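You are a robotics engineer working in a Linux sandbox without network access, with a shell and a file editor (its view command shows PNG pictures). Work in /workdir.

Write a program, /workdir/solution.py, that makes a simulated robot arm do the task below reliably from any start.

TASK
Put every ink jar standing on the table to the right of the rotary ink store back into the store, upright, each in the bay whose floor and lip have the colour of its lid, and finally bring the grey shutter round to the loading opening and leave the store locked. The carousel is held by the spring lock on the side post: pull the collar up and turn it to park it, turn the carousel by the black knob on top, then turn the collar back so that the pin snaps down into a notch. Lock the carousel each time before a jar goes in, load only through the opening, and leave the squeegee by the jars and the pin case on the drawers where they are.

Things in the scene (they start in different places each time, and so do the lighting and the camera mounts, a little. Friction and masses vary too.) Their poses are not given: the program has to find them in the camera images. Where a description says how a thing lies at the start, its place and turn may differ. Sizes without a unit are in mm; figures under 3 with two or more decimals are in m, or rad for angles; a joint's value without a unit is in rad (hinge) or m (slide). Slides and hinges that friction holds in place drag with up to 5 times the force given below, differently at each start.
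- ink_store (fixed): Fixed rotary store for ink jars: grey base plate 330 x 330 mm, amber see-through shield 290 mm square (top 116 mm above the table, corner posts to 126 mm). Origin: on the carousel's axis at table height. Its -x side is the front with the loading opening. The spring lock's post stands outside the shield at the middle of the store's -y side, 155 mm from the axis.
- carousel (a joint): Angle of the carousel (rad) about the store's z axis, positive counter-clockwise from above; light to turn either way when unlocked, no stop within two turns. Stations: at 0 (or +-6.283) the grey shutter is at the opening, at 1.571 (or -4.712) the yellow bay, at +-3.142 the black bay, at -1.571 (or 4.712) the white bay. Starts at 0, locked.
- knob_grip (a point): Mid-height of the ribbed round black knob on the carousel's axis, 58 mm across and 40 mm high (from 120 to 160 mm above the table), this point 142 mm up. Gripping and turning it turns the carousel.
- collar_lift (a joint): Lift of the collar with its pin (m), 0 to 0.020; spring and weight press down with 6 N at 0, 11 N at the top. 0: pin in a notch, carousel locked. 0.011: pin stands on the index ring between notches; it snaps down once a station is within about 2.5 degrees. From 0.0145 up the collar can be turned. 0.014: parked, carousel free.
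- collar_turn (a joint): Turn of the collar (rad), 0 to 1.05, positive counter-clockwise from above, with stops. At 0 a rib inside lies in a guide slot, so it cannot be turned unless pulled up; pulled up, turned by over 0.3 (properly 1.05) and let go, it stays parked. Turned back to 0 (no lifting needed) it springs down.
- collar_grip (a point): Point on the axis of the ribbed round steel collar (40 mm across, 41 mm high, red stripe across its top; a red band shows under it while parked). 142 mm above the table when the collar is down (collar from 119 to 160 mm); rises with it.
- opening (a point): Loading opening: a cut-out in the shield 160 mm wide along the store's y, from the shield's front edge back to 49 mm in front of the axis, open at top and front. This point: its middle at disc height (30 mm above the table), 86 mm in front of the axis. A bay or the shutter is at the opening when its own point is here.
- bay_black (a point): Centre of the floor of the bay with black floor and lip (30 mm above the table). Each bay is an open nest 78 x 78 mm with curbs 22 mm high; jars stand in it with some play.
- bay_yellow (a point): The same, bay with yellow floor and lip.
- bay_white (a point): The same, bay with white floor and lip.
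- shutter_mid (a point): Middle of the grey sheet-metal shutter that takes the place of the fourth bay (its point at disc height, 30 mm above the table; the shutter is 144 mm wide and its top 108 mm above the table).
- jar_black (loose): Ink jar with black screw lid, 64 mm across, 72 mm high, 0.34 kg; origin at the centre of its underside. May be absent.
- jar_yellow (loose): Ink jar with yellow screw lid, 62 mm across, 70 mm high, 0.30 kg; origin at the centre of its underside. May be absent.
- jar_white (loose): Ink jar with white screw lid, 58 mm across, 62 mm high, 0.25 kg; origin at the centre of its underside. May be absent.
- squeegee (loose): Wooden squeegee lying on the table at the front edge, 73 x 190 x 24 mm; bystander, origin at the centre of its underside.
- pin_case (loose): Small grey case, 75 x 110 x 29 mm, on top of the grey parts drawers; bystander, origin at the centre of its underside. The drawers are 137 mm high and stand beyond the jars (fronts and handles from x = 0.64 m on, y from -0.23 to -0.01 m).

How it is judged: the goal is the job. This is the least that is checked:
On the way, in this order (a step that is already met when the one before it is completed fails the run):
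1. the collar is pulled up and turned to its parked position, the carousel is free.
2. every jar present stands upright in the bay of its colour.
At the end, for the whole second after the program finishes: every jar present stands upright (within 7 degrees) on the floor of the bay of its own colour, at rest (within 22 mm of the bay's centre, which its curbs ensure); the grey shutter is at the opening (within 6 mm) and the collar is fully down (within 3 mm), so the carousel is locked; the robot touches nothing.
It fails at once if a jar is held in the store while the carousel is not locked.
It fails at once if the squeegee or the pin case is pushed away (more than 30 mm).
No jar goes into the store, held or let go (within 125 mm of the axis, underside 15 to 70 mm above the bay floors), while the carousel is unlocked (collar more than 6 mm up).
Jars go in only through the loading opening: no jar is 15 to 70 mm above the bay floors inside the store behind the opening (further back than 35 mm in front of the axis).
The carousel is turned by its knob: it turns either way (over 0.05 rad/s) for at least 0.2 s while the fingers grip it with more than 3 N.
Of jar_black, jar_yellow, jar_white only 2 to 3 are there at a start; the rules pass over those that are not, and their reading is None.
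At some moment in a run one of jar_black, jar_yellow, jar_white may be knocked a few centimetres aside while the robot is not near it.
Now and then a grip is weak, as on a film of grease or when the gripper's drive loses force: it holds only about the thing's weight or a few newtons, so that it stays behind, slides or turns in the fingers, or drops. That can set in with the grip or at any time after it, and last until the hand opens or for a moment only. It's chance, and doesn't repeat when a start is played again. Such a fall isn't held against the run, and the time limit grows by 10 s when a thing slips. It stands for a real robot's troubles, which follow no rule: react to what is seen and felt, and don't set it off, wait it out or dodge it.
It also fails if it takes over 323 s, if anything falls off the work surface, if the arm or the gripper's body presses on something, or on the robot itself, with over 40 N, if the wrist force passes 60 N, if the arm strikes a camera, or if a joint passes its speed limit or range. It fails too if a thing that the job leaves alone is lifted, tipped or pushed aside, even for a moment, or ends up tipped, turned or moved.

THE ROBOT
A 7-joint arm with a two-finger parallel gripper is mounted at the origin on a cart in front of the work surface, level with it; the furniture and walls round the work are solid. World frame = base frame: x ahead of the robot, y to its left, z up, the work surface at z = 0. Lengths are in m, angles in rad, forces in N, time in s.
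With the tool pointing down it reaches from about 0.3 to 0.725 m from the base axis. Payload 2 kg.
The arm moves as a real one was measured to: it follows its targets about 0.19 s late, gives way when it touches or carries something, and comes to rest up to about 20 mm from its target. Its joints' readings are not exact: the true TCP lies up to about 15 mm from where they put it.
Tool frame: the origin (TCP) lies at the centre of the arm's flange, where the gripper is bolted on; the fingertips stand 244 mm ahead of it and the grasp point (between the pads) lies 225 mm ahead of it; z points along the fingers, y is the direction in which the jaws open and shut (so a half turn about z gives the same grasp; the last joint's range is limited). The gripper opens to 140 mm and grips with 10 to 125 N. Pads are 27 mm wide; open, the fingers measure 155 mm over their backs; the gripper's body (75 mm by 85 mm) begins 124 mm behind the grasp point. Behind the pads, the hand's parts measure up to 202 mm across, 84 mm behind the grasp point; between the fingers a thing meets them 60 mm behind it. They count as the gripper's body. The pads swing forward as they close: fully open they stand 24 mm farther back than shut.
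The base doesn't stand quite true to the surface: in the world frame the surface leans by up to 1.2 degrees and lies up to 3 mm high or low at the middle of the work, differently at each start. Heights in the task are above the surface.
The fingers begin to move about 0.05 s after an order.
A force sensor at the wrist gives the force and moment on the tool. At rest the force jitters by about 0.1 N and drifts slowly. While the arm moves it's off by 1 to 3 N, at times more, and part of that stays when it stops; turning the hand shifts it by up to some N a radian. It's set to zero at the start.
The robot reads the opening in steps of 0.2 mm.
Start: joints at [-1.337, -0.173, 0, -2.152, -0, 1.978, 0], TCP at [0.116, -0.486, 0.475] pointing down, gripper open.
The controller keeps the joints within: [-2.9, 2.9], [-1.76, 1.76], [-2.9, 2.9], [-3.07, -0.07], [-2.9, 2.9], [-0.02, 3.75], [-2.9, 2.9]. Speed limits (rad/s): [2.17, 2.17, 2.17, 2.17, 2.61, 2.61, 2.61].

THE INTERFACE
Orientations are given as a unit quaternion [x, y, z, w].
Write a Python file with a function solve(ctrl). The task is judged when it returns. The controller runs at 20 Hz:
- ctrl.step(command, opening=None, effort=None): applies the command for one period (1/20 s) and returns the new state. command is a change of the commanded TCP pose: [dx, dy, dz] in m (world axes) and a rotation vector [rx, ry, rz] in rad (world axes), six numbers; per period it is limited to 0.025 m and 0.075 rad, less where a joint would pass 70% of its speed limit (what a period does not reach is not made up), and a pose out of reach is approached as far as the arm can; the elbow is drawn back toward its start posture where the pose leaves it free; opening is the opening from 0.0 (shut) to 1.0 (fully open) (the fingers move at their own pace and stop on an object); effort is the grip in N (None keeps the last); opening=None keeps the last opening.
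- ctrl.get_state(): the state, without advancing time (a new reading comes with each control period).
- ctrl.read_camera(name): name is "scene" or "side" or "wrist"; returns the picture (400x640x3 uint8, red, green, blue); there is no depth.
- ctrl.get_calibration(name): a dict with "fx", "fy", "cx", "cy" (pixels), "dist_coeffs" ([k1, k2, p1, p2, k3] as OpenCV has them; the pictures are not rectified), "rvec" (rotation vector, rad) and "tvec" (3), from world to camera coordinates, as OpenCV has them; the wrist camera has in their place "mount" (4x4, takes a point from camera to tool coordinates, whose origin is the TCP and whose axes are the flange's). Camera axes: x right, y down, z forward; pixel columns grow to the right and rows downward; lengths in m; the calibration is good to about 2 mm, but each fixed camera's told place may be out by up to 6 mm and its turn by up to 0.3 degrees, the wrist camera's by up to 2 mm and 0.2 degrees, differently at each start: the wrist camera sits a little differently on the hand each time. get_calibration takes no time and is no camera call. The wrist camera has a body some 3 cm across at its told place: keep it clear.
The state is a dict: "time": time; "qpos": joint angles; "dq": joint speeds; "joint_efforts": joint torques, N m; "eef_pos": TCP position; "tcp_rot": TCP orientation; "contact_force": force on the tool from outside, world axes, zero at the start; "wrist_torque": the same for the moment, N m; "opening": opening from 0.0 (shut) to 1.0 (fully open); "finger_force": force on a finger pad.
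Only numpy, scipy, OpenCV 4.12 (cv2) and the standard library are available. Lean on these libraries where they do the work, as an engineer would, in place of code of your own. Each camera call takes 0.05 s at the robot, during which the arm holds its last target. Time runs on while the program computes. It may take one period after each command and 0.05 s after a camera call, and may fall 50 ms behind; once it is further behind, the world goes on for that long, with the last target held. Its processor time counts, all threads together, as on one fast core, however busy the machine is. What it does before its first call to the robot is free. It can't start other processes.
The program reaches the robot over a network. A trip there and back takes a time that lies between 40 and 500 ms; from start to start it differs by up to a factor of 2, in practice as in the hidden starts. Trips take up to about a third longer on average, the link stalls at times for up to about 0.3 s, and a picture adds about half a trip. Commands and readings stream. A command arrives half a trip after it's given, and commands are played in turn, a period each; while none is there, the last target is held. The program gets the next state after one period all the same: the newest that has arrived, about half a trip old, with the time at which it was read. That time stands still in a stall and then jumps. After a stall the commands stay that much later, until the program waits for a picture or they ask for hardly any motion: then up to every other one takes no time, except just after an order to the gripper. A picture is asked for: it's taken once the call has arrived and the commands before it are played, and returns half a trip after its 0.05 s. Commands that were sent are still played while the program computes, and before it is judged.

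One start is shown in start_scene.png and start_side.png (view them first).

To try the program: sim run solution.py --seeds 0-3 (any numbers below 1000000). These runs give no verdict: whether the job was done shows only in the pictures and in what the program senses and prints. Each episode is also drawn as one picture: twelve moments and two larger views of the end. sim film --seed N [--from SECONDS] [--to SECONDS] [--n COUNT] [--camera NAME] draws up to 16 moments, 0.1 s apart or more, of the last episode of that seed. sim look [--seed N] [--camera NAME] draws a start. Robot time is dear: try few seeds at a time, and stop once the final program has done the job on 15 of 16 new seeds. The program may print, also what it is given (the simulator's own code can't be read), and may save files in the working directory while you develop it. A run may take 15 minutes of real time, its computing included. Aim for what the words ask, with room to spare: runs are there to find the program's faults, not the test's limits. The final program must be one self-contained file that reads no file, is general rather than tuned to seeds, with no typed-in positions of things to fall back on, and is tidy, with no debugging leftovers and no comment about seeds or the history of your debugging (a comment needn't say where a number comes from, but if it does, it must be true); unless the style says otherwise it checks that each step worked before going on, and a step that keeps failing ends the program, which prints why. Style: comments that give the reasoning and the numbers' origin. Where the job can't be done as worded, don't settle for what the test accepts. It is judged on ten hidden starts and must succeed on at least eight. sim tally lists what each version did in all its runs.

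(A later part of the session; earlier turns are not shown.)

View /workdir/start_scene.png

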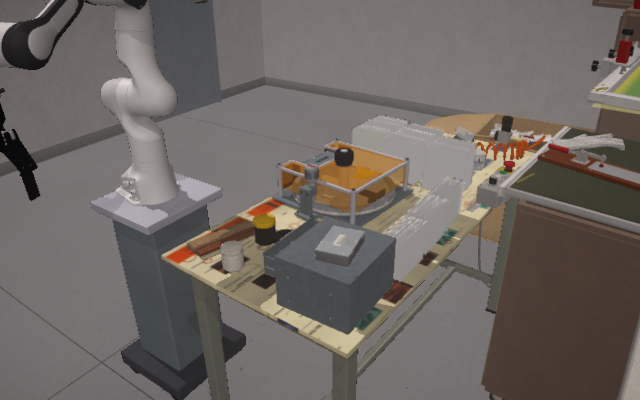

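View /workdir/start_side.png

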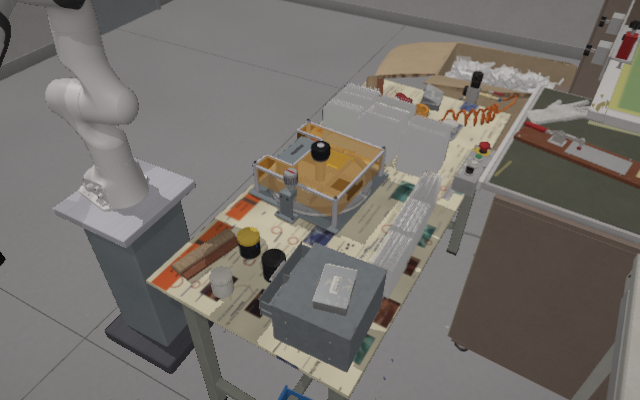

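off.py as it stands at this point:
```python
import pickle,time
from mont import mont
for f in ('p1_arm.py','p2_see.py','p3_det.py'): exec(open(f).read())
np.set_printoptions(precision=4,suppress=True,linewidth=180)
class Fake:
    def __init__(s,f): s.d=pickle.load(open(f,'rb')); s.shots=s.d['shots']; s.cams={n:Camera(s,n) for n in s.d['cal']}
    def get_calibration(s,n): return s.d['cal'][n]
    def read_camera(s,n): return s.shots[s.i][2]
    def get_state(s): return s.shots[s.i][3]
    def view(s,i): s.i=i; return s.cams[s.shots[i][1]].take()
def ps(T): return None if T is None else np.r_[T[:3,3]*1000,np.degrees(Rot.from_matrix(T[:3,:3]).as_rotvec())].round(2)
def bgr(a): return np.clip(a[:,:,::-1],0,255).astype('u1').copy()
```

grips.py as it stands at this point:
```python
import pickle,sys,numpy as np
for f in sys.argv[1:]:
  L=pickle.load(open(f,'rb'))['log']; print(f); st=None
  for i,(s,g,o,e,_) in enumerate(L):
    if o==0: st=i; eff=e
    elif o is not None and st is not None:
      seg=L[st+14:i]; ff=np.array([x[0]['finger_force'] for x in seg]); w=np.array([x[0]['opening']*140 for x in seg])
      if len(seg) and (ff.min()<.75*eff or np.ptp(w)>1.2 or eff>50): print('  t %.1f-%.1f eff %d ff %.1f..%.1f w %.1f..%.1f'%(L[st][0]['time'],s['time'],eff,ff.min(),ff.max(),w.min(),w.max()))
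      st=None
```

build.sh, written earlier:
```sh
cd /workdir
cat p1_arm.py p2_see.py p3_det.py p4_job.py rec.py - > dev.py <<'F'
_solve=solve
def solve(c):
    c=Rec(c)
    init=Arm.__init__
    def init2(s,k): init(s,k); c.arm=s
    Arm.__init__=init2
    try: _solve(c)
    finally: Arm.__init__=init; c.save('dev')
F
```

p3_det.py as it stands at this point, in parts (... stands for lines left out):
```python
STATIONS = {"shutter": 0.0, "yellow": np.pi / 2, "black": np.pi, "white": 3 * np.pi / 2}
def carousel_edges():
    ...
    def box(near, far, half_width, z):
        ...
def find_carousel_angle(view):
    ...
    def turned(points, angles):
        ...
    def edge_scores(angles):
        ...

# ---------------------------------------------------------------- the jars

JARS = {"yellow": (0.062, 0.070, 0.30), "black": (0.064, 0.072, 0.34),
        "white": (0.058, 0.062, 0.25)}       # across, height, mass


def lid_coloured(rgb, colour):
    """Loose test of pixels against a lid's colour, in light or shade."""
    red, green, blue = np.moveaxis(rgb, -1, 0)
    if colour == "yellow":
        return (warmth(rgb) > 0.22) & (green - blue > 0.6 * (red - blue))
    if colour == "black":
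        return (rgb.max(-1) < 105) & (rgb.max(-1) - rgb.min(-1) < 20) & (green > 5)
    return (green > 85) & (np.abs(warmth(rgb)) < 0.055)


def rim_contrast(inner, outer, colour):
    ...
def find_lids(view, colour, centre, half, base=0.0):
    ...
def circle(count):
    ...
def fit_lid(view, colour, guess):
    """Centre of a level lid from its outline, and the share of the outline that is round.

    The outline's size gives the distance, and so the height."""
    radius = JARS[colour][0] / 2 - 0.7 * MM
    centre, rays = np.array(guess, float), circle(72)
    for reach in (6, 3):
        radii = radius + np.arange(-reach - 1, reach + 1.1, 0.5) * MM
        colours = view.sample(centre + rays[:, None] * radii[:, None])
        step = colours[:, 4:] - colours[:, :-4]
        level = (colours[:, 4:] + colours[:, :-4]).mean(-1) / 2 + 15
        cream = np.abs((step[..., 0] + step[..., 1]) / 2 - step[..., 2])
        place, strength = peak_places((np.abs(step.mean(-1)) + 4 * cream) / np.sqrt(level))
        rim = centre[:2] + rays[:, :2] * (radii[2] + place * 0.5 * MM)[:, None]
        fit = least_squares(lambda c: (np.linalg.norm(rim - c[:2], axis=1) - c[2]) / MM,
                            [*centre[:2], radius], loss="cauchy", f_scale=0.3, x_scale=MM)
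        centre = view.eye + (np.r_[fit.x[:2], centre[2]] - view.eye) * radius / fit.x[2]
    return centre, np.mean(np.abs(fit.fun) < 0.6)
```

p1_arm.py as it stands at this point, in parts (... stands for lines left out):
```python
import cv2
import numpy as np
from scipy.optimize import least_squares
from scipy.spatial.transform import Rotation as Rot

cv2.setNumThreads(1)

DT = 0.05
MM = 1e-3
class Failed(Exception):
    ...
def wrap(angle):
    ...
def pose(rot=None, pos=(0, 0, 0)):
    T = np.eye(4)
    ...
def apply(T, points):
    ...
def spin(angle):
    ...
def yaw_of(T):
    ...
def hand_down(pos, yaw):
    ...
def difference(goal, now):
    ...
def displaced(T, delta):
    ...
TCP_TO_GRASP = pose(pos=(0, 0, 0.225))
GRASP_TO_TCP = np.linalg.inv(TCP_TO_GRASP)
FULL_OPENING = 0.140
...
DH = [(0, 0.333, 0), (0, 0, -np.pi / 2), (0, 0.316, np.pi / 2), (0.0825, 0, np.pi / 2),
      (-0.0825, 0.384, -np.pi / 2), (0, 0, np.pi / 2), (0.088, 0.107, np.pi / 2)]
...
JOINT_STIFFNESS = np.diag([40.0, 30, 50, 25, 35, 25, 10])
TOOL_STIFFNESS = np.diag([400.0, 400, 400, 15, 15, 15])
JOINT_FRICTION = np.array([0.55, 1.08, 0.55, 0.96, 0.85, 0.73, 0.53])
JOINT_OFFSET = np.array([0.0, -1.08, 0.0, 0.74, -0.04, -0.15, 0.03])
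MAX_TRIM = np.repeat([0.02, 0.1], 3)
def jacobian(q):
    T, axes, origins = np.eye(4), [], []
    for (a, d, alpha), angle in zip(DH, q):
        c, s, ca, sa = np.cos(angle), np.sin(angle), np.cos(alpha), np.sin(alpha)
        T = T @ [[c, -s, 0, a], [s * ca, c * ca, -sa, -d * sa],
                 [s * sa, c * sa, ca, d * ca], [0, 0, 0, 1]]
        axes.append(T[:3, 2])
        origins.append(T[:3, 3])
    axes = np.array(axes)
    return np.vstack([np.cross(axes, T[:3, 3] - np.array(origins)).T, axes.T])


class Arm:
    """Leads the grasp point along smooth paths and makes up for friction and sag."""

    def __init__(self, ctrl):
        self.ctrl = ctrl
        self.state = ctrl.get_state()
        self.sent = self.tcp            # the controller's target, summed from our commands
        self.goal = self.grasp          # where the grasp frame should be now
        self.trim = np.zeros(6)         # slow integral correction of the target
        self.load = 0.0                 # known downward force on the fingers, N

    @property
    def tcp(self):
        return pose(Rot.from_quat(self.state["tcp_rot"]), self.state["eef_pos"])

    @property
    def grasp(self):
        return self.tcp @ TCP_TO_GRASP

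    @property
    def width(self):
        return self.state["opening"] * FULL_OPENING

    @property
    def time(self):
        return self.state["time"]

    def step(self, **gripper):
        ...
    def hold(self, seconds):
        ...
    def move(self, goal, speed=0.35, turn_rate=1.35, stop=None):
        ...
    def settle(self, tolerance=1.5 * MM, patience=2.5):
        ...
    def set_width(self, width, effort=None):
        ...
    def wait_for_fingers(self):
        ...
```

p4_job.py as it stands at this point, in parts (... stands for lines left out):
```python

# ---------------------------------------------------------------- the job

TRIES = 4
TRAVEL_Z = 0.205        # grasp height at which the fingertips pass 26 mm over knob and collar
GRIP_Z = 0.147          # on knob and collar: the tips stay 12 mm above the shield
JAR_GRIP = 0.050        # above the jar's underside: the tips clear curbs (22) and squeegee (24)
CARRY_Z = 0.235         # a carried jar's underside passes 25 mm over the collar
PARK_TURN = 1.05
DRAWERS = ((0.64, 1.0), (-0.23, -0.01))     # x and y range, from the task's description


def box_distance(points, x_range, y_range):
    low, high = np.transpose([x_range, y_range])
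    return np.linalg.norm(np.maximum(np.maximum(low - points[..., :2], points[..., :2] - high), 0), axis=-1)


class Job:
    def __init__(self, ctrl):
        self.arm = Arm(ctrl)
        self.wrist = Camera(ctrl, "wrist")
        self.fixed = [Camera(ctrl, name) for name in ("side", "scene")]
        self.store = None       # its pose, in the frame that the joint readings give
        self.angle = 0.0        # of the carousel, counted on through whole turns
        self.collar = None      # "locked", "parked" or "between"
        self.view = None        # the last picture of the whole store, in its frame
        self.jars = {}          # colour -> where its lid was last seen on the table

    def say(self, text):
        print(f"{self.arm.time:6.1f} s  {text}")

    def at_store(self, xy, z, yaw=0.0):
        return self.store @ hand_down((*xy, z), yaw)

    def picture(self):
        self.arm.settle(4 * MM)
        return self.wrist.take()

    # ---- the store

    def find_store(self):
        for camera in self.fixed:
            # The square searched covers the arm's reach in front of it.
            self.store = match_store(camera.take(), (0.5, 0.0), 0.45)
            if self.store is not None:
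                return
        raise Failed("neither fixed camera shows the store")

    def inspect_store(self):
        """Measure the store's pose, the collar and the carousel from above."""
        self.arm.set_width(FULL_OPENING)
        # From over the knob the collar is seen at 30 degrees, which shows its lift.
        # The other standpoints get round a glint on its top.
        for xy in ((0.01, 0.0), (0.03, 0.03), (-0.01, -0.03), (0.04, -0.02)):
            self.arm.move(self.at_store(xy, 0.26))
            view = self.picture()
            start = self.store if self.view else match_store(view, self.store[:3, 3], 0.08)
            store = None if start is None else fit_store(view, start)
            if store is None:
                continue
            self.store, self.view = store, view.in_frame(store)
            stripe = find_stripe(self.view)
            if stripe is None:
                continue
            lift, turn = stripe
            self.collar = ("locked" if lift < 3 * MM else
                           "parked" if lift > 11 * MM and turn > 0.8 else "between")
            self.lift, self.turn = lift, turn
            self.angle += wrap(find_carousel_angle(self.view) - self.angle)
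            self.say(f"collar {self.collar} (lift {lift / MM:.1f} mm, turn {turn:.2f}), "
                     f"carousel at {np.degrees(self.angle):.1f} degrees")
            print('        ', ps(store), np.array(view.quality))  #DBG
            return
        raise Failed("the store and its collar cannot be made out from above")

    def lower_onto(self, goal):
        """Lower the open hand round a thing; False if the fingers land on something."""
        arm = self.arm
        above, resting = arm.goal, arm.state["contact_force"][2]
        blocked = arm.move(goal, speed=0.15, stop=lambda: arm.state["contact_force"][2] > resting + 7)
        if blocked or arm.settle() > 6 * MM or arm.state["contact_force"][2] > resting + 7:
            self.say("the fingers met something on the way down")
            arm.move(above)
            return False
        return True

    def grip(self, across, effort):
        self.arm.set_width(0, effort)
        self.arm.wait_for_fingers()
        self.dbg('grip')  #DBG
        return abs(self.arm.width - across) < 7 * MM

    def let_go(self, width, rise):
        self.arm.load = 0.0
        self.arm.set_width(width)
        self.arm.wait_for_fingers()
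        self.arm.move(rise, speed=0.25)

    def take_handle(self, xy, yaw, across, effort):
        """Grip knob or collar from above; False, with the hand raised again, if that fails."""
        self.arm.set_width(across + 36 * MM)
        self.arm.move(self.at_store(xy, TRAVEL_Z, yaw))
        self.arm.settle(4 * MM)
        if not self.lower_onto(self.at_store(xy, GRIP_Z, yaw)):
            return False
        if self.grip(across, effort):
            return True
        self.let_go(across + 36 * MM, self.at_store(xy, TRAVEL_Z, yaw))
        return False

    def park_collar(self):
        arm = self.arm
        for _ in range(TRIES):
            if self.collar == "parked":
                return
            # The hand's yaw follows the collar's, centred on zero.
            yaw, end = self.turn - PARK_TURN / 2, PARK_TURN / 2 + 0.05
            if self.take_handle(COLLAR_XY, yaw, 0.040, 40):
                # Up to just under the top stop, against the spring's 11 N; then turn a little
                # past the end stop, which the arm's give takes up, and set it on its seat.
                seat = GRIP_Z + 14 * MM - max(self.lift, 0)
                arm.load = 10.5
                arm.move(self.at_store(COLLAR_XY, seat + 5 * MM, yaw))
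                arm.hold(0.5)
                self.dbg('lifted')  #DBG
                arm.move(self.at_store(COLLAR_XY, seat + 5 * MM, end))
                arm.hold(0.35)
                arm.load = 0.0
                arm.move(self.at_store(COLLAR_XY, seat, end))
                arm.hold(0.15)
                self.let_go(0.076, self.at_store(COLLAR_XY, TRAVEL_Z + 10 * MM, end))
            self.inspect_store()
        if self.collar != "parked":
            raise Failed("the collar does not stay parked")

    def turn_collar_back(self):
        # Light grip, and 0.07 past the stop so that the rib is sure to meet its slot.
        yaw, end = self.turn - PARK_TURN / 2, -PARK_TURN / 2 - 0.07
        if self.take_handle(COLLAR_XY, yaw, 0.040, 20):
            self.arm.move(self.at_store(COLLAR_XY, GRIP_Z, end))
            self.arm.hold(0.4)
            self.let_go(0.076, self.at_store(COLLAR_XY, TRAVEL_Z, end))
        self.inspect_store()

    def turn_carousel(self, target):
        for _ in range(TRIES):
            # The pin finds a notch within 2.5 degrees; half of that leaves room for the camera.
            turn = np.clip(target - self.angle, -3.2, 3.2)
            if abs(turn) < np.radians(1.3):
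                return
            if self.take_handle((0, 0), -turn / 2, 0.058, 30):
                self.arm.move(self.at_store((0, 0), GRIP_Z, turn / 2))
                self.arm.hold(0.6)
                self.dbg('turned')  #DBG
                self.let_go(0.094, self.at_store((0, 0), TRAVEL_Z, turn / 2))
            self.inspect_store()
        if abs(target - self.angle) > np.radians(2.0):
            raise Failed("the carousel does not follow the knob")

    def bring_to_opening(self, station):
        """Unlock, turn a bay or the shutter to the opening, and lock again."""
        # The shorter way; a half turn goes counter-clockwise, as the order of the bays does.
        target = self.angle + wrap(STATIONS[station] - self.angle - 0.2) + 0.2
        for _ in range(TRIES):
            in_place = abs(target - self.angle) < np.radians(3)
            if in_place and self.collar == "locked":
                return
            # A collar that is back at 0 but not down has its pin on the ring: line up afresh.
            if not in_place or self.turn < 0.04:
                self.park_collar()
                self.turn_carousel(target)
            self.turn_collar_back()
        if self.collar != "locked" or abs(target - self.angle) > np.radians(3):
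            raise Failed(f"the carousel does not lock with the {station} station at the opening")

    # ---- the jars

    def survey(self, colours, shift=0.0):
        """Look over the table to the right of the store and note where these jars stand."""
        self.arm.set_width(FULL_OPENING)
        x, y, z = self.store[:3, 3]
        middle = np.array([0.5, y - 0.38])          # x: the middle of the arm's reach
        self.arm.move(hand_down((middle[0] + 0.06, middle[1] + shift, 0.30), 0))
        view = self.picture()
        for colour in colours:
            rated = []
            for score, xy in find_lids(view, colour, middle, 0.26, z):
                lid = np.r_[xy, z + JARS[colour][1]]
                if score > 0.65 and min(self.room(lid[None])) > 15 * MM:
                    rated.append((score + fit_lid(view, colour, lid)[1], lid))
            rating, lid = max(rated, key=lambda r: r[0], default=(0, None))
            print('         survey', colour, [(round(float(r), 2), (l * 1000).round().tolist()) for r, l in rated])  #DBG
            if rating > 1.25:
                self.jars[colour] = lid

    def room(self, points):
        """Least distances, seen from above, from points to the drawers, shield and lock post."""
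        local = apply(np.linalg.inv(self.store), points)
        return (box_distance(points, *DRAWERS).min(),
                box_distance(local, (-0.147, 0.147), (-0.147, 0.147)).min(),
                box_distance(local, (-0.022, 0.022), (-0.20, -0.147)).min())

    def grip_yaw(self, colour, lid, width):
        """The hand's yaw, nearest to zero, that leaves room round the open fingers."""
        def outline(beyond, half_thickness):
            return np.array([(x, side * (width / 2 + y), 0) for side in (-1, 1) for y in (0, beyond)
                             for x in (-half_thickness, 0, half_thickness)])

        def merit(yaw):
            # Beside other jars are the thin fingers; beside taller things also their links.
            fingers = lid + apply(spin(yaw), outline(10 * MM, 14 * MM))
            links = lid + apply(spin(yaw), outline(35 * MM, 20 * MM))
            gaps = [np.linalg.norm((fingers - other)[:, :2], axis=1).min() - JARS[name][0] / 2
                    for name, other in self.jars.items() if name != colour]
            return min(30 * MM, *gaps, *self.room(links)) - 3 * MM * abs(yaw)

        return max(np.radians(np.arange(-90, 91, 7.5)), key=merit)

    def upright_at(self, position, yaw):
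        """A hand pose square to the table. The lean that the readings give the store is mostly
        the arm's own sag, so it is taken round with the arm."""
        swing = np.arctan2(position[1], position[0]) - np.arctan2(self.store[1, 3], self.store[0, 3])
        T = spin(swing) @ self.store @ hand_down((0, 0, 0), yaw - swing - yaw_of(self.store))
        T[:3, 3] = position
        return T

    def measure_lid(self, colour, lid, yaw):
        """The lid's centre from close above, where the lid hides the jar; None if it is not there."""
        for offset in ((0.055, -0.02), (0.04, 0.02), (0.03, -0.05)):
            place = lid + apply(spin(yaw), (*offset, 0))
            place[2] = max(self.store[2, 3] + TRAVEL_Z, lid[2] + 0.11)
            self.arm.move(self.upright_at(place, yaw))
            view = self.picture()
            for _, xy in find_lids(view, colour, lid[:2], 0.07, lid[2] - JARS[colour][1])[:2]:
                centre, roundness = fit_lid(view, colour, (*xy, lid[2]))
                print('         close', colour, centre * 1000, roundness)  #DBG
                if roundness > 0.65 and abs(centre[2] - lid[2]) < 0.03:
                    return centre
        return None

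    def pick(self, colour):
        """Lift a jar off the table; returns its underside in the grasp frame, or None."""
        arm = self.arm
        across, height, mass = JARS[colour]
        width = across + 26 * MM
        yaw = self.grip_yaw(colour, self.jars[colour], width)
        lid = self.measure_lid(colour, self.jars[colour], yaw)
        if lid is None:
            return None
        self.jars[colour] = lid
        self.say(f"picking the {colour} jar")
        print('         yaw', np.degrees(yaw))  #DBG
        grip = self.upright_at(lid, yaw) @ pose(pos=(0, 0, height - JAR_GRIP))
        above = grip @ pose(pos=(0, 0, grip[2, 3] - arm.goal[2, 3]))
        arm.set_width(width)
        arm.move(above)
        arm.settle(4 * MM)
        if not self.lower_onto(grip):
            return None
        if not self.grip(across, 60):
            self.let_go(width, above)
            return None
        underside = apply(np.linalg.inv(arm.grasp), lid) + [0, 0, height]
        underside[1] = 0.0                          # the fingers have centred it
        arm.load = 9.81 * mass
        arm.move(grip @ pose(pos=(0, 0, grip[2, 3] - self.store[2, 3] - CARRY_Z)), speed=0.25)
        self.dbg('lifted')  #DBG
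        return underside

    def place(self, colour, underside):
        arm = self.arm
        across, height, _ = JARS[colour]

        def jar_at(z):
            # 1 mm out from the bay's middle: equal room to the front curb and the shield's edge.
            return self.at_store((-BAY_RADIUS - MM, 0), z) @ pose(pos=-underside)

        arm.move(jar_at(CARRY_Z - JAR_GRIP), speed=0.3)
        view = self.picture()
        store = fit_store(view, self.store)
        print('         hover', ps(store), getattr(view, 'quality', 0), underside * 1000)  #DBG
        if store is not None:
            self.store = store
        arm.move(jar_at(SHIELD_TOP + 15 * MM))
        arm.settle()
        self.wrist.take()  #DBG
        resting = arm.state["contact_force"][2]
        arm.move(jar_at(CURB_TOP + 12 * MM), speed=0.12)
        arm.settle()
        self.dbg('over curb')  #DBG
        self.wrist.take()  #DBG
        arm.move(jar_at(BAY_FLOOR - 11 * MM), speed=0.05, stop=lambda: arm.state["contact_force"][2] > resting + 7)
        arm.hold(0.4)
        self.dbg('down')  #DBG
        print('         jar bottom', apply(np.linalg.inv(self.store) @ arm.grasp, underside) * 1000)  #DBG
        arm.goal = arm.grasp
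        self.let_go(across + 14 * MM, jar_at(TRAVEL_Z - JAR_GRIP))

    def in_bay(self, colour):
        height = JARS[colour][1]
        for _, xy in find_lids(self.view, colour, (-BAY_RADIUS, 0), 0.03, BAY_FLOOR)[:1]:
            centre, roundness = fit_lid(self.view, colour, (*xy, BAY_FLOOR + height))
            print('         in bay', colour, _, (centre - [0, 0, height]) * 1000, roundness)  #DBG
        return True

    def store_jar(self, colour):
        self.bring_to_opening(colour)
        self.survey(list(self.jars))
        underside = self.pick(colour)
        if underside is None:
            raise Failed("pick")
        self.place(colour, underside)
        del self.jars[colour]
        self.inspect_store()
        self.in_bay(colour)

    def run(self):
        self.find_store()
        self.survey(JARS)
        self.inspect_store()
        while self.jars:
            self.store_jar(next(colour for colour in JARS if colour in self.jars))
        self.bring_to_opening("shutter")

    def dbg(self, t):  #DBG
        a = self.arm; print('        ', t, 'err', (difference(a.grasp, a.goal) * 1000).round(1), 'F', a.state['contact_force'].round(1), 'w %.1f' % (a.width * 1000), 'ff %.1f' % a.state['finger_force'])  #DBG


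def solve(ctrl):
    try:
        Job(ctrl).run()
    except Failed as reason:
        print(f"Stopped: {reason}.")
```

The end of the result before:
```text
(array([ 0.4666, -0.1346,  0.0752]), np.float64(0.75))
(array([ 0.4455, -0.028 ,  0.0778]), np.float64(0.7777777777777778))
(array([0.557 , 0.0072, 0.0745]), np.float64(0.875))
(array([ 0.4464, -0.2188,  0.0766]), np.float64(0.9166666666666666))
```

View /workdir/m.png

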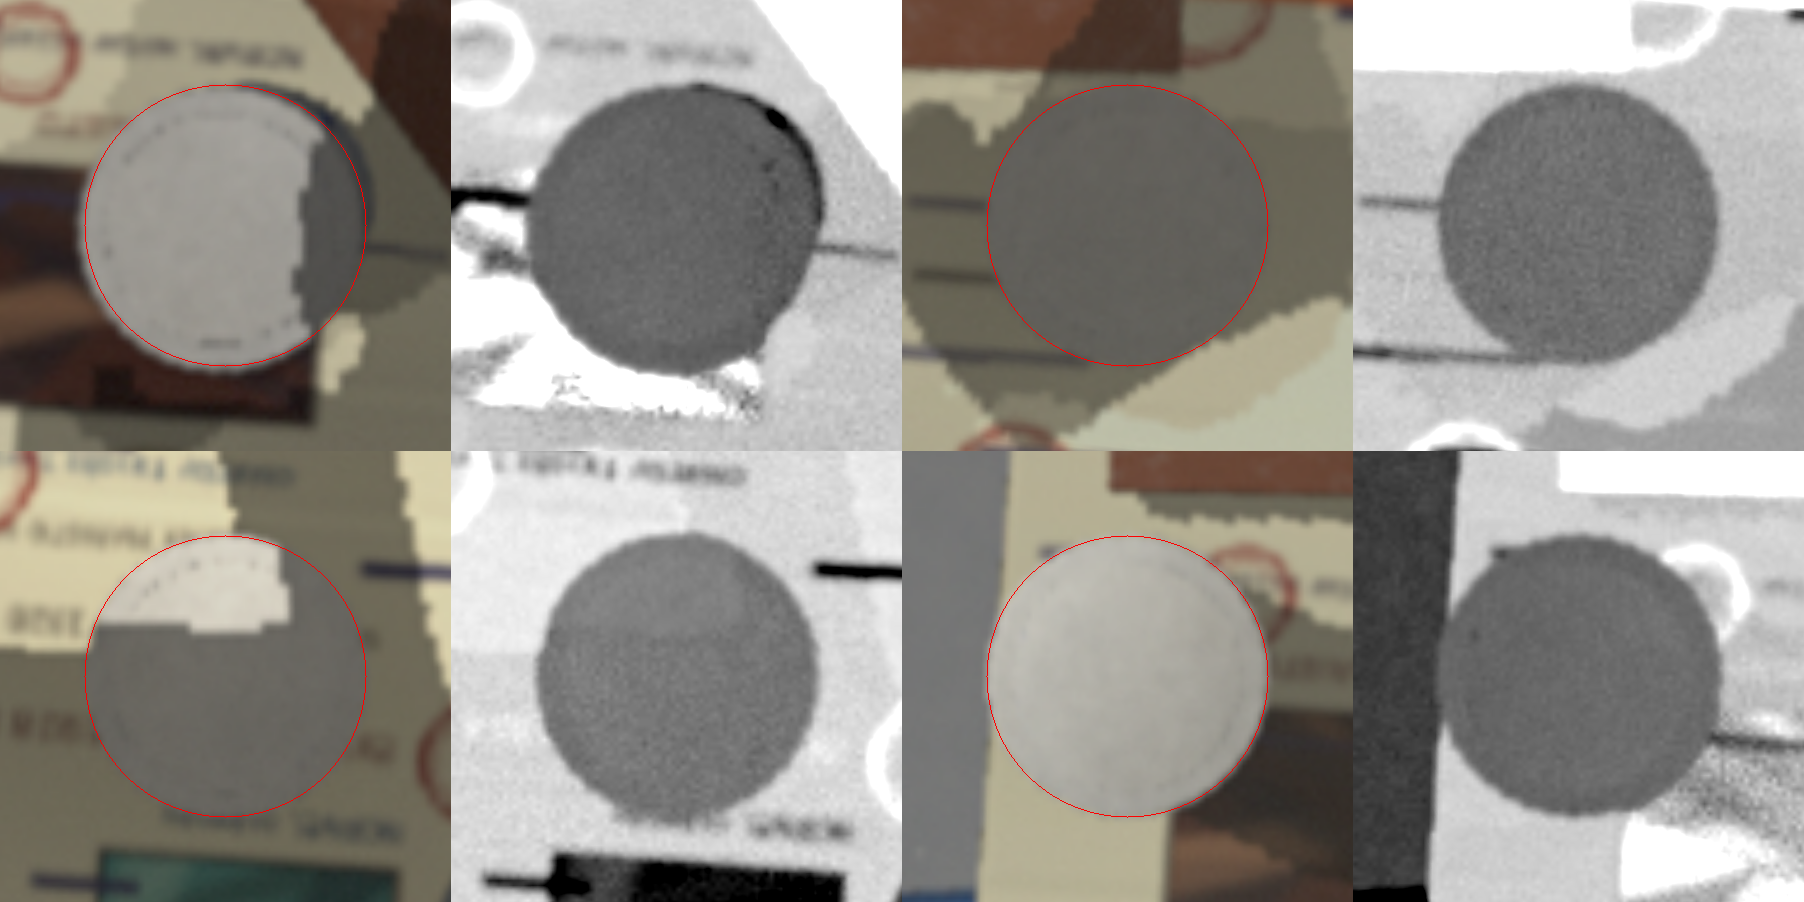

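```bash
cd /workdir; cat > t_b.py <<'E'
from off import *
import glob
J={'7a97':dict(white=(468,-134),black=(558,-100)),'e6ae':dict(white=(453,-204),black=(453,-36)),'6572':dict(white=(446,-30),black=(453,-220)),'a9c3':dict(white=(447,-218)),'7068':dict(white=(447,7),black=(604,-125)),'5762':dict(white=(557,3),black=(499,-80)),'50952':dict(white=(520,-30),black=(446,-210)),'81c4':dict(black=(558,-28))}
for f in sorted(glob.glob('d/dev*')+glob.glob('d/e[134]*')):
  F=Fake(f); n=f.split('_')[1][:-4]
  for c,xy in J[n].items():
    r=[]
    for i,s in enumerate(F.shots):
      if s[1]!='wrist' or s[3]['eef_pos'][1]>.08: continue
      v=F.view(i); im,_=v.top_view((xy[0]/1e3,xy[1]/1e3,.08),.012,.002); g=np.median(im[...,1])
      w=warmth(v.image); cl=v.image[...,1][(w>.04)&(w<.14)]
      r.append('%d(%d,%d)'%(g,np.percentile(cl,15),np.percentile(cl,85)))
    print(f,c,*r)
E
python3 t_b.py
```

```text
d/dev_5762.pkl white 206(86,215) 205(86,215) 201(106,220) 205(88,214) 106(91,215) 200(87,210) 103(104,205)
d/dev_5762.pkl black 48(86,215) 48(86,215) 49(106,220) 48(88,214) 30(91,215) 202(87,210) 201(104,205)
d/dev_6572.pkl white 144(66,198) 143(63,197) 201(65,192) 140(64,193) 95(62,183)
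d/dev_6572.pkl black 55(66,198) 56(63,197) 44(65,192) 202(64,193) 120(62,183)
d/dev_7a97.pkl white 207(100,206) 207(100,207) 210(106,211) 206(101,206) 185(109,210) 201(99,200) 81(80,192) 154(77,190)
d/dev_7a97.pkl black 38(100,206) 38(100,207) 41(106,211) 38(101,206) 24(109,210) 161(99,200) 122(80,192) 120(77,190)
d/dev_a9c3.pkl white 176(100,187) 175(100,188) 176(104,188) 173(100,186) 172(102,181)
d/e1_50952.pkl white 201(49,211) 191(48,200) 195(103,205) 198(58,205) 213(101,218)
d/e1_50952.pkl black 55(49,211) 43(48,200) 0(103,205) 53(58,205) 57(101,218)
d/e3_81c4.pkl black 46(109,206)
d/e4_5762.pkl white 204(86,215) 201(103,217) 205(82,217) 109(109,215)
d/e4_5762.pkl black 43(86,215) 48(103,217) 46(82,217) 48(109,215)
d/e4_6572.pkl white 145(68,198) 0(76,183) 200(66,191) 197(74,194)
d/e4_6572.pkl black 55(68,198) 0(76,183) 44(66,191) 43(74,194)
d/e4_7068.pkl white 206(126,226) 0(124,226) 223(130,224)
d/e4_7068.pkl black 55(126,226) 54(124,226) 54(130,224)
d/e4_7a97.pkl white 182(88,203) 213(112,216) 189(108,213) 84(81,198)
d/e4_7a97.pkl black 28(88,203) 50(112,216) 25(108,213) 29(81,198)
d/e4_a9c3.pkl white 174(99,186) 177(103,188) 176(99,184)
d/e4_e6ae.pkl white 188(69,199) 0(94,188) 191(43,197) 194(78,199)
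d/e4_e6ae.pkl black 65(69,199) 0(94,188) 69(43,197) 52(78,199)
```

```bash
cd /workdir; python3 - <<'E'
s=open('p3_det.py').read()
a=s.index('JARS = {'); b=s.index('def lid_coloured')
s=s[:a]+'''# Height and mass are from the task's description. The lids' diameters, as the camera sees them,
# were set so that the height found from a lid's size agrees with where the jar then touched down.
Jar = namedtuple("Jar", "across height mass")
JARS = {"yellow": Jar(0.0599, 0.070, 0.30), "black": Jar(0.0615, 0.072, 0.34),
        "white": Jar(0.0564, 0.062, 0.25)}


'''+s[b:]
s=s.replace("JARS[colour][0] / 2 - 0.7 * MM","JARS[colour].across / 2")
s=s.replace("(rgb.max(-1) < 105)","(rgb.max(-1) < 95)").replace("(green > 85)","(green > 60)")
open('p3_det.py','w').write(s)
s=open('p1_arm.py').read()
s=s.replace("import cv2\n","from collections import namedtuple\n\nimport cv2\n",1)
s=s.replace('''    @property
    def time(self):''','''    @property
    def upthrust(self):
        return self.state["contact_force"][2]

    @property
    def time(self):''')
open('p1_arm.py','w').write(s)
s=open('p4_job.py').read()
s=s.replace('arm.state["contact_force"][2]','arm.upthrust')
s=s.replace("CARRY_Z = 0.235         # a carried jar's underside passes 25 mm over the collar","CARRY_Z = 0.245         # a jar passes over the collar even if it has slid 35 mm down the pads\nJAR_EFFORT = 60\nTIP = 0.019             # the shut fingertips stand this far below the grasp point\nREACH = 0.715")
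s=s.replace("return abs(self.arm.width - across) < 7 * MM","""return self.holds(across)

    def holds(self, across):
        # Squeezed pads read 2 to 4 mm under a thing's size.
        return abs(self.arm.width + 3 * MM - across) < 4.5 * MM""")
a=s.index('    # ---- the jars'); b=s.index('    def grip_yaw')
s=s[:a]+'''    # ---- the jars

    def survey(self):
        """Look over the table to the right of the store and note where the jars stand."""
        self.arm.set_width(FULL_OPENING)
        middle, table = np.array([0.5, self.store[1, 3] - 0.38]), self.store[2, 3]
        # A new standpoint each time moves glints and the arm's shadow.
        shift = next(self.standpoints)
        self.arm.move(hand_down((middle[0] + 0.06, middle[1] + shift, 0.30), 0))
        view = self.picture()
        seen = {}
        for colour in self.unstored:
            lid = self.best_lid(view, colour, middle, 0.28, table,
                                lambda lid: min(self.room(lid[None])) > 0 or lid[0] < 0.66 and self.room(lid[None])[0] == 0)
            if lid is not None:
                seen[colour] = lid
        self.jars.update(seen)
        return seen

    @staticmethod
    def best_lid(view, colour, middle, half, base, allowed):
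        rated = []
        for score, xy in find_lids(view, colour, middle, half, base):
            lid = np.r_[xy, base + JARS[colour].height]
            # In the pictures black lids stayed under 70, white ones over 80 even in shadow.
            dark = np.median(view.top_view(lid, 18 * MM, 3 * MM)[0][..., 1]) < 75
            if score > 0.65 and allowed(lid) and (colour == "yellow" or dark == (colour == "black")):
                rated.append((score + fit_lid(view, colour, lid)[1], lid))
        print('         survey', colour, [(round(float(r), 2), (l * 1000).round().tolist()) for r, l in rated])  #DBG
        # Lids were rated 1.5 and more, print and shadows about 1 at most.
        rating, lid = max(rated, key=lambda r: r[0], default=(0, None))
        return lid if rating > 1.25 else None

    def room(self, points):
        """Least distances, seen from above, from points to the drawers, shield and lock post."""
        local = apply(np.linalg.inv(self.store), points)
        return (box_distance(points, *DRAWERS).min(),
                box_distance(local, (-0.150, 0.150), (-0.150, 0.150)).min(),
                box_distance(local, (-0.022, 0.022), (-0.20, -0.150)).min())

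'''+s[b:]
a=s.index('    def measure_lid'); b=s.index('    def dbg')
s=s[:a]+'''    def measure_lid(self, colour, lid, yaw):
        """The lid's centre from close above, where the lid hides the jar; None if not there."""
        best, least = None, 0.6
        # With the hand at (80, -25) mm from the lid the camera is straight above it.
        for offset in ((0.06, -0.025), (0.075, -0.005), (0.075, -0.045)):
            place = lid + apply(spin(yaw), (*offset, 0))
            place[:2] *= min(1, REACH / np.linalg.norm(place[:2]))
            place[2] = max(self.store[2, 3] + TRAVEL_Z, lid[2] + 0.10)
            self.arm.move(self.upright_at(place, yaw))
            view = self.picture()
            for _, xy in find_lids(view, colour, lid[:2], 0.03, lid[2] - JARS[colour].height)[:2]:
                centre, roundness = fit_lid(view, colour, (*xy, lid[2]))
                print('         close', colour, centre * 1000, roundness)  #DBG
                if roundness > least and abs(centre[2] - lid[2]) < 0.035:
                    best, least = centre, roundness
            if least > 0.75:
                break
        return best

    def take_jar(self, colour, lid, grip, width):
        """Close on a standing jar from above; returns its underside in the grasp frame, or None."""
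        arm, jar = self.arm, JARS[colour]
        above = raised(grip, max(arm.goal[2, 3], grip[2, 3] + 0.06))
        arm.set_width(width)
        arm.move(above)
        arm.settle(4 * MM)
        if not self.lower_onto(grip):
            return None
        if not self.grip(jar.across, JAR_EFFORT):
            self.let_go(width, above)
            return None
        underside = apply(np.linalg.inv(arm.grasp), lid) + [0, 0, jar.height]
        underside[1] = 0.0          # the fingers have centred it
        arm.load = 9.81 * jar.mass
        return underside

    def pick(self, colour):
        """Lift a jar to carrying height; returns its underside in the grasp frame, or None."""
        arm, jar = self.arm, JARS[colour]
        width = jar.across + 26 * MM
        yaw = self.grip_yaw(colour, self.jars[colour], width)
        lid = self.measure_lid(colour, self.jars[colour], yaw)
        if lid is None:
            return None
        self.jars[colour] = lid
        self.say(f"picking the {colour} jar")
        print('         yaw', np.degrees(yaw))  #DBG
        grip = self.upright_at(lid, yaw) @ pose(pos=(0, 0, jar.height - JAR_GRIP))
        underside = self.take_jar(colour, lid, grip, width)
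        if underside is None:
            return None
        self.handled.add(colour)

        def failing():
            return not self.holds(jar.across) or arm.state["finger_force"] < JAR_EFFORT / 3

        top = raised(grip, self.store[2, 3] + CARRY_Z)
        if not arm.move(top, speed=0.25, stop=failing):
            return underside
        self.say("the grip is failing")
        if self.holds(jar.across):
            self.touch_down(raised(grip, grip[2, 3] - 8 * MM), speed=0.15)
        self.let_go(width, top)
        return None

    def touch_down(self, goal, speed=0.05):
        """Go down toward a pose until something bears the hand or its load, and stay there."""
        arm = self.arm
        resting = arm.upthrust
        arm.move(goal, speed=speed, stop=lambda: arm.upthrust > resting + 6)
        arm.hold(0.4)
        self.dbg('down')  #DBG
        arm.goal = raised(arm.goal, arm.grasp[2, 3])

    def place(self, colour, underside):
        """Put the held jar into the bay at the opening; True if it was felt to reach the floor."""
        arm, jar = self.arm, JARS[colour]

        def jar_at(z, dx=0.0):
            # 2 mm out from the bay's middle: equal room to the front curb and the shield's edge.
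            return self.at_store((-BAY_RADIUS - 2 * MM + dx, 0), z) @ pose(pos=-underside)

        def lost():
            return not self.holds(jar.across)

        def height():
            return apply(np.linalg.inv(self.store) @ arm.grasp, underside)[2]

        # The readings' error changes as the elbow drifts back after the swing from the table,
        # so the store is measured afresh at each stage of the way down.
        for z, speed in ((None, 0.3), (SHIELD_TOP + 20 * MM, 0.15), (CURB_TOP + 12 * MM, 0.12)):
            if arm.move(jar_at(z or height_to_keep(arm, self.store, underside)), speed=speed, stop=lost):
                break
            store = fit_store(self.picture(), self.store)
            print('         hover', ps(store), underside * 1000)  #DBG
            if store is not None:
                self.store = store
        seated = False
        # Stopped well above the floor, it has either met a curb or slid down the pads: try to
        # either side, the only direction in which it can have swung in the fingers.
        for dx in (0.0, 6 * MM, -6 * MM):
            if lost() or seated:
                break
            arm.move(jar_at(CURB_TOP + 12 * MM, dx), speed=0.1)
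            arm.settle(patience=1.5)
            self.touch_down(jar_at(BAY_FLOOR - 9 * MM, dx))
            print('         jar bottom', apply(np.linalg.inv(self.store) @ arm.grasp, underside) * 1000)  #DBG
            seated = not lost() and height() < BAY_FLOOR + 10 * MM
        if lost():
            self.say(f"the {colour} jar has slipped out of the fingers")
            arm.load = 0.0
            arm.move(raised(arm.goal, max(arm.goal[2, 3], self.store[2, 3] + TRAVEL_Z)))
        else:
            self.let_go(jar.across + 14 * MM, jar_at(TRAVEL_Z - JAR_GRIP))
        return seated

    def feel_bay(self):
        """Height above the bay's floor of what stands in its middle, felt with the shut fingers."""
        arm = self.arm
        arm.set_width(0, 20)
        arm.move(self.at_store((-BAY_RADIUS, 0), TRAVEL_Z))
        arm.wait_for_fingers()
        arm.move(self.at_store((-BAY_RADIUS, 0), 0.155))
        arm.settle()
        self.touch_down(self.at_store((-BAY_RADIUS, 0), BAY_FLOOR + TIP + 0.035), speed=0.04)
        top = apply(np.linalg.inv(self.store), arm.grasp[:3, 3])[2] - TIP - BAY_FLOOR
        print('         felt', top)  #DBG
        arm.move(self.at_store((-BAY_RADIUS, 0), TRAVEL_Z))
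        return top

    def confirm_in_bay(self, colour):
        """After a doubtful placing: is the jar on the bay's floor? Reseats one that sits high."""
        jar = JARS[colour]
        for _ in range(2):
            top = self.feel_bay()
            if top < jar.height + 6 * MM:
                return top > jar.height - 5 * MM
            lid = self.at_store((-BAY_RADIUS, 0), BAY_FLOOR + top)
            grip = lid @ pose(pos=(0, 0, jar.height - JAR_GRIP))
            underside = self.take_jar(colour, lid[:3, 3], grip, jar.across + 26 * MM)
            if underside is not None and self.place(colour, underside):
                return True
        return False

    def store_jar(self, colour):
        for _ in range(TRIES):
            self.bring_to_opening(colour)
            if colour not in self.survey():
                continue
            underside = self.pick(colour)
            if underside is None:
                continue
            done = self.place(colour, underside)
            self.inspect_store()
            if done or self.confirm_in_bay(colour):
                self.say(f"the {colour} jar stands in its bay")
                self.unstored.remove(colour)
                del self.jars[colour]
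                return
        raise Failed(f"the {colour} jar could not be found standing and put into its bay")

    def run(self):
        self.find_store()
        self.survey()
        self.inspect_store()
        while self.jars:
            self.store_jar(next(colour for colour in JARS if colour in self.jars))
        self.bring_to_opening("shutter")

'''+s[b:]
s=s.replace("        self.jars = {} ","        self.unstored, self.handled = list(JARS), set()\n        self.standpoints = cycle((0.0, 0.05, -0.05))\n        self.jars = {} ")
s=s.replace("class Job:",'''def raised(T, z):
    """A hand pose slid along its fingers to a height."""
    return T @ pose(pos=(0, 0, (z - T[2, 3]) / T[2, 2]))


def height_to_keep(arm, store, underside):
    return max(arm.goal[2, 3] - store[2, 3] - underside[2], CURB_TOP + 20 * MM)


class Job:''')
s=s.replace("JARS[name][0] / 2","JARS[name].across / 2")
open('p4_job.py','w').write(s)
s=open('p1_arm.py').read()
s=s.replace("from collections import namedtuple\n","from collections import namedtuple\nfrom itertools import cycle\n")
open('p1_arm.py','w').write(s)
E
cat > show.sh <<'E'
grep -v "grip err\|lifted err\|turned err\|^  *\[\|hover\|collar .*carousel at\|drawn\|yaw\|printed" o.txt
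E
mkdir -p old; mv d/dev* old; sh build.sh; sim run dev.py --seeds 16,14,22,15,10,6,9,13 > o.txt; sh show.sh;  python3 grips.py d/dev*
```

```text
seed 16: ran (182.51 s, 1.89 s of it while the program computed)
  peaks (forces smoothed over 0.04 s; joint_speed as a share of its limit): {'wrist_N': 16.54, 'joint_speed': 0.52}
             survey yellow [(1.96, [628.0, -190.0, 70.0])]
             survey black [(1.58, [454.0, -222.0, 72.0])]
             survey white [(1.54, [444.0, -28.0, 62.0]), (1.04, [442.0, -132.0, 62.0])]
             survey yellow [(1.96, [622.0, -190.0, 84.0])]
             survey black [(1.59, [454.0, -220.0, 86.0])]
             survey white [(1.7, [446.0, -30.0, 76.0])]
             close yellow [ 624.44  -185.077   88.417] 1.0
      38.7 s  picking the yellow jar
             down err [ 0.1 -0.7  9.4  0.  -4.8  1.2] F [0.6 1.1 1.9] w 57.5 ff 63.1
             jar bottom [-87.67   -0.919  30.569]
      55.2 s  the yellow jar stands in its bay
             survey black [(1.75, [452.0, -217.0, 86.0])]
             survey white [(1.47, [444.0, -33.0, 76.0])]
             close black [ 452.009 -220.155   91.274] 0.875
      88.0 s  picking the black jar
             down err [ 0.1 -1.1 11.6 -0.4 -3.7 -0.6] F [-0.2  0.5  3.4] w 59.5 ff 64.0
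             jar bottom [-87.834  -1.297  32.792]
     104.8 s  the black jar stands in its bay
             survey white [(1.57, [446.0, -32.0, 76.0]), (1.06, [446.0, -128.0, 76.0])]
             close white [445.119 -27.181  77.943] 0.9166666666666666
     137.6 s  picking the white jar
             down err [ 0.9 -0.9 10.2  0.8 -6.4  1. ] F [0.2 0.5 3.7] w 52.9 ff 62.9
             jar bottom [-86.884  -1.291  31.877]
     153.5 s  the white jar stands in its bay
    saved d/dev_6572.pkl
seed 14: ran (185.65 s, 2.02 s of it while the program computed)
  peaks (forces smoothed over 0.04 s; joint_speed as a share of its limit): {'wrist_N': 16.09, 'joint_speed': 0.51}
             survey yellow [(1.96, [594.0, -178.0, 70.0])]
             survey black [(1.69, [454.0, -36.0, 72.0])]
             survey white [(1.61, [452.0, -208.0, 62.0])]
             survey yellow [(1.96, [590.0, -179.0, 81.0])]
             survey black [(1.76, [454.0, -39.0, 83.0])]
             survey white [(1.64, [452.0, -207.0, 73.0])]
             close yellow [ 591.139 -175.985   84.869] 1.0
      39.7 s  picking the yellow jar
             down err [-0.3 -1.  10.2  0.5 -4.5 -0.4] F [-0.7 -0.4  2.5] w 57.5 ff 62.9
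             jar bottom [-87.573  -1.049  31.171]
      57.3 s  the yellow jar stands in its bay
             survey black [(1.64, [454.0, -43.0, 83.0])]
             survey white [(1.94, [432.0, -183.0, 73.0])]
             close black [452.224 -33.747  82.81 ] 0.9722222222222222
      89.3 s  picking the black jar
             down err [ 0.7 -2.2 10.8 -0.9 -4.6 -2.8] F [-0.8 -0.6  2.7] w 59.5 ff 62.6
             jar bottom [-86.426  -2.168  31.71 ]
     106.5 s  the black jar stands in its bay
             survey white [(1.86, [432.0, -182.0, 73.0])]
             close white [ 431.218 -180.155   75.287] 0.9166666666666666
     138.8 s  picking the white jar
             down err [ 0.4 -2.2 11.6 -1.9 -4.7 -0.5] F [-0.7 -0.5  2.9] w 52.9 ff 62.8
             jar bottom [-86.67   -2.223  33.247]
     155.2 s  the white jar stands in its bay
    saved d/dev_e6ae.pkl
seed 22: ran (117.56 s, 1.27 s of it while the program computed)
  peaks (forces smoothed over 0.04 s; joint_speed as a share of its limit): {'wrist_N': 15.3, 'joint_speed': 0.5}
             survey yellow [(1.97, [450.0, -162.0, 70.0])]
             survey black []
             survey white [(1.65, [572.0, -82.0, 62.0]), (0.94, [536.0, -28.0, 62.0])]
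             survey yellow [(1.97, [450.0, -162.0, 79.0])]
             survey black []
             survey white [(1.58, [570.0, -84.0, 71.0])]
             close yellow [ 450.385 -162.796   82.003] 1.0
      38.9 s  picking the yellow jar
             down err [ 0.3 -1.3  9.7 -0.8 -4.9 -2.6] F [-0.1 -0.9  2.1] w 57.5 ff 62.9
             jar bottom [-87.05   -1.229  31.384]
      57.5 s  the yellow jar stands in its bay
    Stopped: the carousel does not follow the knob.
    saved d/dev_ee48.pkl
seed 15: ran (194.82 s, 2.02 s of it while the program computed)
  peaks (forces smoothed over 0.04 s; joint_speed as a share of its limit): {'wrist_N': 17.33, 'joint_speed': 0.67}
             survey yellow [(1.96, [450.0, -220.0, 70.0])]
             survey black [(1.65, [454.0, -34.0, 72.0])]
             survey white [(1.78, [524.0, -132.0, 62.0])]
             survey yellow [(1.94, [450.0, -217.0, 82.0])]
             survey black [(1.75, [454.0, -35.0, 84.0])]
             survey white [(1.56, [580.0, -167.0, 74.0])]
             close yellow [ 449.805 -221.561   74.016] 1.0
      38.4 s  picking the yellow jar
             down err [ 0.9 -0.7  9.3 -1.5 -3.4  1.8] F [-1.6  0.   2.4] w 57.5 ff 62.5
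             jar bottom [-86.461   0.145  30.429]
      55.4 s  the yellow jar stands in its bay
             survey black [(1.56, [454.0, -39.0, 84.0])]
             survey white [(1.71, [580.0, -167.0, 74.0])]
             close black [453.15  -25.981  78.372] 0.9861111111111112
      86.9 s  picking the black jar
             down err [ 1.3 -0.4 10.7  0.2 -7.   1.2] F [-1.3 -0.4  1.8] w 59.5 ff 62.5
             jar bottom [-86.146   0.838  31.625]
     103.5 s  the black jar stands in its bay
             survey white [(1.55, [580.0, -169.0, 74.0])]
             close white [ 581.674 -164.673   68.567] 0.8888888888888888
     136.2 s  picking the white jar
     141.3 s  the grip is failing
             down err [ 0.5  0.3  6.  -0.1 -4.7  2.7] F [-1.  -0.2 -0.6] w 0.0 ff 0.0
             survey white []
             survey white [(1.7, [582.0, -181.0, 74.0])]
             close white [ 583.248 -178.046   66.762] 0.9305555555555556
     148.1 s  picking the white jar
             down err [ 0.2 -0.8  7.8 -0.1 -3.3 -2. ] F [-1.8 -0.1  1.2] w 53.1 ff 62.7
             jar bottom [-87.168  -0.296  28.808]
     164.9 s  the white jar stands in its bay
    saved d/dev_4931.pkl
seed 10: ran (142.89 s, 1.46 s of it while the program computed)
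  peaks (forces smoothed over 0.04 s; joint_speed as a share of its limit): {'wrist_N': 15.91, 'joint_speed': 0.51}
             survey yellow [(1.88, [504.0, -122.0, 70.0])]
             survey black [(1.41, [584.0, -18.0, 72.0])]
             survey white []
             survey yellow [(1.89, [502.0, -122.0, 84.0])]
             survey black [(1.63, [620.0, -28.0, 86.0])]
             survey white []
             close yellow [ 504.501 -122.061   80.   ] 0.9861111111111112
      40.0 s  picking the yellow jar
             down err [ 0.9 -0.1  7.7  0.3 -4.5  2.1] F [-0.1 -1.2  0.6] w 57.7 ff 63.2
             jar bottom [-86.805  -0.025  28.681]
      56.8 s  the yellow jar stands in its bay
             survey black [(1.1, [618.0, -35.0, 86.0]), (0.89, [554.0, 71.0, 86.0])]
             survey white []
             survey black [(1.56, [620.0, -31.0, 86.0])]
             survey white []
             close black [625.574 -23.633  80.747] 0.9861111111111112
      91.9 s  picking the black jar
             down err [ 0.  -0.3  7.6  2.5 -4.8 -0.6] F [-0.1 -1.5  0.3] w 59.7 ff 62.7
             jar bottom [-87.645  -0.155  28.579]
     109.5 s  the black jar stands in its bay
    saved d/dev_938e.pkl
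seed 6: ran (183.27 s, 1.79 s of it while the program computed)
  peaks (forces smoothed over 0.04 s; joint_speed as a share of its limit): {'wrist_N': 17.63, 'joint_speed': 0.55}
             survey yellow [(1.76, [602.0, -82.0, 70.0])]
             survey black [(1.76, [528.0, -12.0, 72.0])]
             survey white [(1.54, [534.0, -184.0, 62.0])]
             survey yellow [(1.74, [596.0, -82.0, 87.0])]
             survey black [(1.74, [540.0, 40.0, 89.0])]
             survey white [(1.61, [532.0, -182.0, 79.0])]
             close yellow [600.152 -79.916  81.873] 1.0
      39.2 s  picking the yellow jar
             down err [ 1.  -0.1 11.4  1.9 -6.3 -0.5] F [-2.4 -1.1  3.3] w 57.2 ff 67.9
             jar bottom [-86.621   0.26   32.604]
      55.3 s  the yellow jar stands in its bay
             survey black [(0.99, [538.0, 25.0, 89.0])]
             survey white [(1.35, [530.0, -183.0, 79.0])]
             survey black [(1.49, [542.0, 37.0, 89.0])]
             survey white [(1.55, [530.0, -181.0, 79.0]), (0.93, [434.0, 111.0, 79.0])]
             close black [543.611  46.321  85.839] 0.9861111111111112
      89.4 s  picking the black jar
             down err [-0.2 -0.2 11.2  2.5 -4.9 -0. ] F [-2.8 -0.7  4. ] w 59.3 ff 68.1
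             jar bottom [-87.789  -0.031  32.221]
     106.2 s  the black jar stands in its bay
             survey white [(1.56, [532.0, -177.0, 79.0])]
             close white [ 530.987 -181.177   78.642] 0.8611111111111112
     138.0 s  picking the white jar
             down err [ 0.7 -0.5 10.6  2.2 -7.3  0.7] F [-2.3 -0.6  2.1] w 52.9 ff 62.6
             jar bottom [-86.776  -0.144  32.357]
     154.1 s  the white jar stands in its bay
    saved d/dev_2fd4.pkl
seed 9: ran (200.66 s, 2.11 s of it while the program computed)
  peaks (forces smoothed over 0.04 s; joint_speed as a share of its limit): {'wrist_N': 15.74, 'joint_speed': 0.51}
             survey yellow [(2.0, [442.0, -38.0, 70.0])]
             survey black [(1.59, [454.0, -196.0, 72.0])]
             survey white [(1.72, [582.0, -138.0, 62.0])]
             survey yellow [(1.99, [444.0, -41.0, 81.0])]
             survey black [(1.39, [454.0, -195.0, 83.0])]
             survey white [(1.68, [580.0, -141.0, 73.0])]
             close yellow [443.536 -35.971  80.764] 1.0
      38.8 s  picking the yellow jar
             down err [ 0.4 -0.2  8.1  1.3 -4.8 -0.5] F [-1.6  1.1  1.3] w 57.7 ff 62.3
             jar bottom [-87.346  -0.338  29.103]
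      55.3 s  the yellow jar stands in its bay
             survey black [(1.76, [452.0, -197.0, 83.0])]
             survey white [(1.65, [528.0, -99.0, 73.0])]
             close black [ 453.698 -196.762   87.189] 0.9305555555555556
      87.4 s  picking the black jar
             down err [ 1.  -0.6 10.7  1.4 -6.3 -1.6] F [-1.9  0.7  2.1] w 59.5 ff 63.5
             jar bottom [-86.824  -0.924  31.678]
     106.8 s  the black jar stands in its bay
             survey white [(1.82, [528.0, -99.0, 73.0])]
             close white [529.202 -92.214  74.681] 0.9027777777777778
     140.4 s  picking the white jar
     145.8 s  the grip is failing
             down err [ 1.4  0.1 13.1  0.3 -7.4  0.3] F [-2.2  1.   3.8] w 52.7 ff 67.6
             survey white [(1.94, [530.0, -97.0, 73.0])]
             close white [531.682 -95.059  75.067] 0.9583333333333334
     153.1 s  picking the white jar
             down err [ 1.5 -1.2 10.1  1.1 -6.4 -4.3] F [-1.7  0.5  2.5] w 53.1 ff 63.0
             jar bottom [-86.44   -1.674  31.04 ]
     170.0 s  the white jar stands in its bay
    saved d/dev_35fd.pkl
seed 13: ran (187.14 s, 1.82 s of it while the program computed)
  peaks (forces smoothed over 0.04 s; joint_speed as a share of its limit): {'wrist_N': 16.83, 'joint_speed': 0.62}
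             survey yellow [(1.89, [484.0, -46.0, 70.0])]
             survey black [(1.62, [442.0, -194.0, 72.0])]
             survey white [(1.74, [568.0, -124.0, 62.0])]
             survey yellow [(2.0, [482.0, -50.0, 84.0])]
             survey black [(1.57, [442.0, -192.0, 86.0])]
             survey white [(1.76, [564.0, -126.0, 76.0])]
             close yellow [483.222 -44.03   80.052] 1.0
      40.5 s  picking the yellow jar
             down err [ 1.  -0.4  7.5  2.1 -5.9  0.2] F [ 0.7 -1.7  0.5] w 57.7 ff 62.5
             jar bottom [-86.609   0.108  28.444]
      58.1 s  the yellow jar stands in its bay
             survey black [(1.7, [454.0, -142.0, 86.0])]
             survey white [(1.75, [564.0, -128.0, 76.0])]
             close black [ 453.214 -133.99    84.181] 0.9583333333333334
      91.7 s  picking the black jar
             down err [ 1.5 -1.  10.2  0.6 -6.5  1. ] F [ 0.4 -1.1  2.3] w 59.5 ff 63.5
             jar bottom [-85.924  -0.36   31.164]
     108.3 s  the black jar stands in its bay
             survey white [(1.44, [562.0, -127.0, 76.0])]
             close white [ 566.853 -123.231   73.937] 0.9305555555555556
     139.7 s  picking the white jar
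             down err [ 0.6 -0.6 10.2  1.4 -7.   0.7] F [-0.1 -1.8  2.2] w 53.1 ff 62.8
             jar bottom [-86.806  -0.191  31.414]
     155.6 s  the white jar stands in its bay
    saved d/dev_eda4.pkl
8 run
d/dev_2fd4.pkl
  t 43.1-52.6 eff 60 ff 25.2..68.3 w 57.2..59.1
  t 93.2-103.2 eff 60 ff 23.9..68.4 w 59.3..61.1
  t 141.6-151.5 eff 60 ff 62.2..64.8 w 52.9..52.9
d/dev_35fd.pkl
  t 42.6-52.6 eff 60 ff 61.9..63.8 w 57.7..57.7
  t 93.3-103.9 eff 60 ff 63.1..63.5 w 59.5..59.5
  t 144.3-148.1 eff 60 ff 19.2..68.2 w 52.7..55.2
  t 158.0-167.3 eff 60 ff 62.5..63.3 w 53.1..53.1
d/dev_4931.pkl
  t 42.0-52.8 eff 60 ff 62.2..64.6 w 57.5..57.5
  t 90.7-100.8 eff 60 ff 62.1..62.6 w 59.5..59.5
  t 140.0-142.1 eff 60 ff 0.0..29.2 w 0.0..54.7
  t 151.8-162.1 eff 60 ff 62.4..63.0 w 53.1..53.1
d/dev_6572.pkl
  t 42.2-52.6 eff 60 ff 62.7..65.7 w 57.5..57.5
  t 91.6-102.2 eff 60 ff 63.4..64.1 w 59.3..59.5
  t 141.2-150.9 eff 60 ff 62.4..63.3 w 52.9..52.9
d/dev_938e.pkl
  t 44.2-54.2 eff 60 ff 62.9..64.6 w 57.7..57.7
  t 96.3-106.8 eff 60 ff 62.5..62.9 w 59.7..59.7
d/dev_e6ae.pkl
  t 43.7-54.7 eff 60 ff 62.5..63.4 w 57.5..57.5
  t 94.2-103.7 eff 60 ff 62.2..62.8 w 59.5..59.5
  t 142.5-152.5 eff 60 ff 62.3..63.3 w 52.9..52.9
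d/dev_eda4.pkl
  t 44.7-55.5 eff 60 ff 62.1..62.6 w 57.7..57.7
  t 95.8-105.7 eff 60 ff 63.1..63.5 w 59.5..59.5
  t 143.2-153.0 eff 60 ff 62.4..64.8 w 53.1..53.1
d/dev_ee48.pkl
  t 44.7-54.9 eff 60 ff 62.6..64.1 w 57.5..57.7
```

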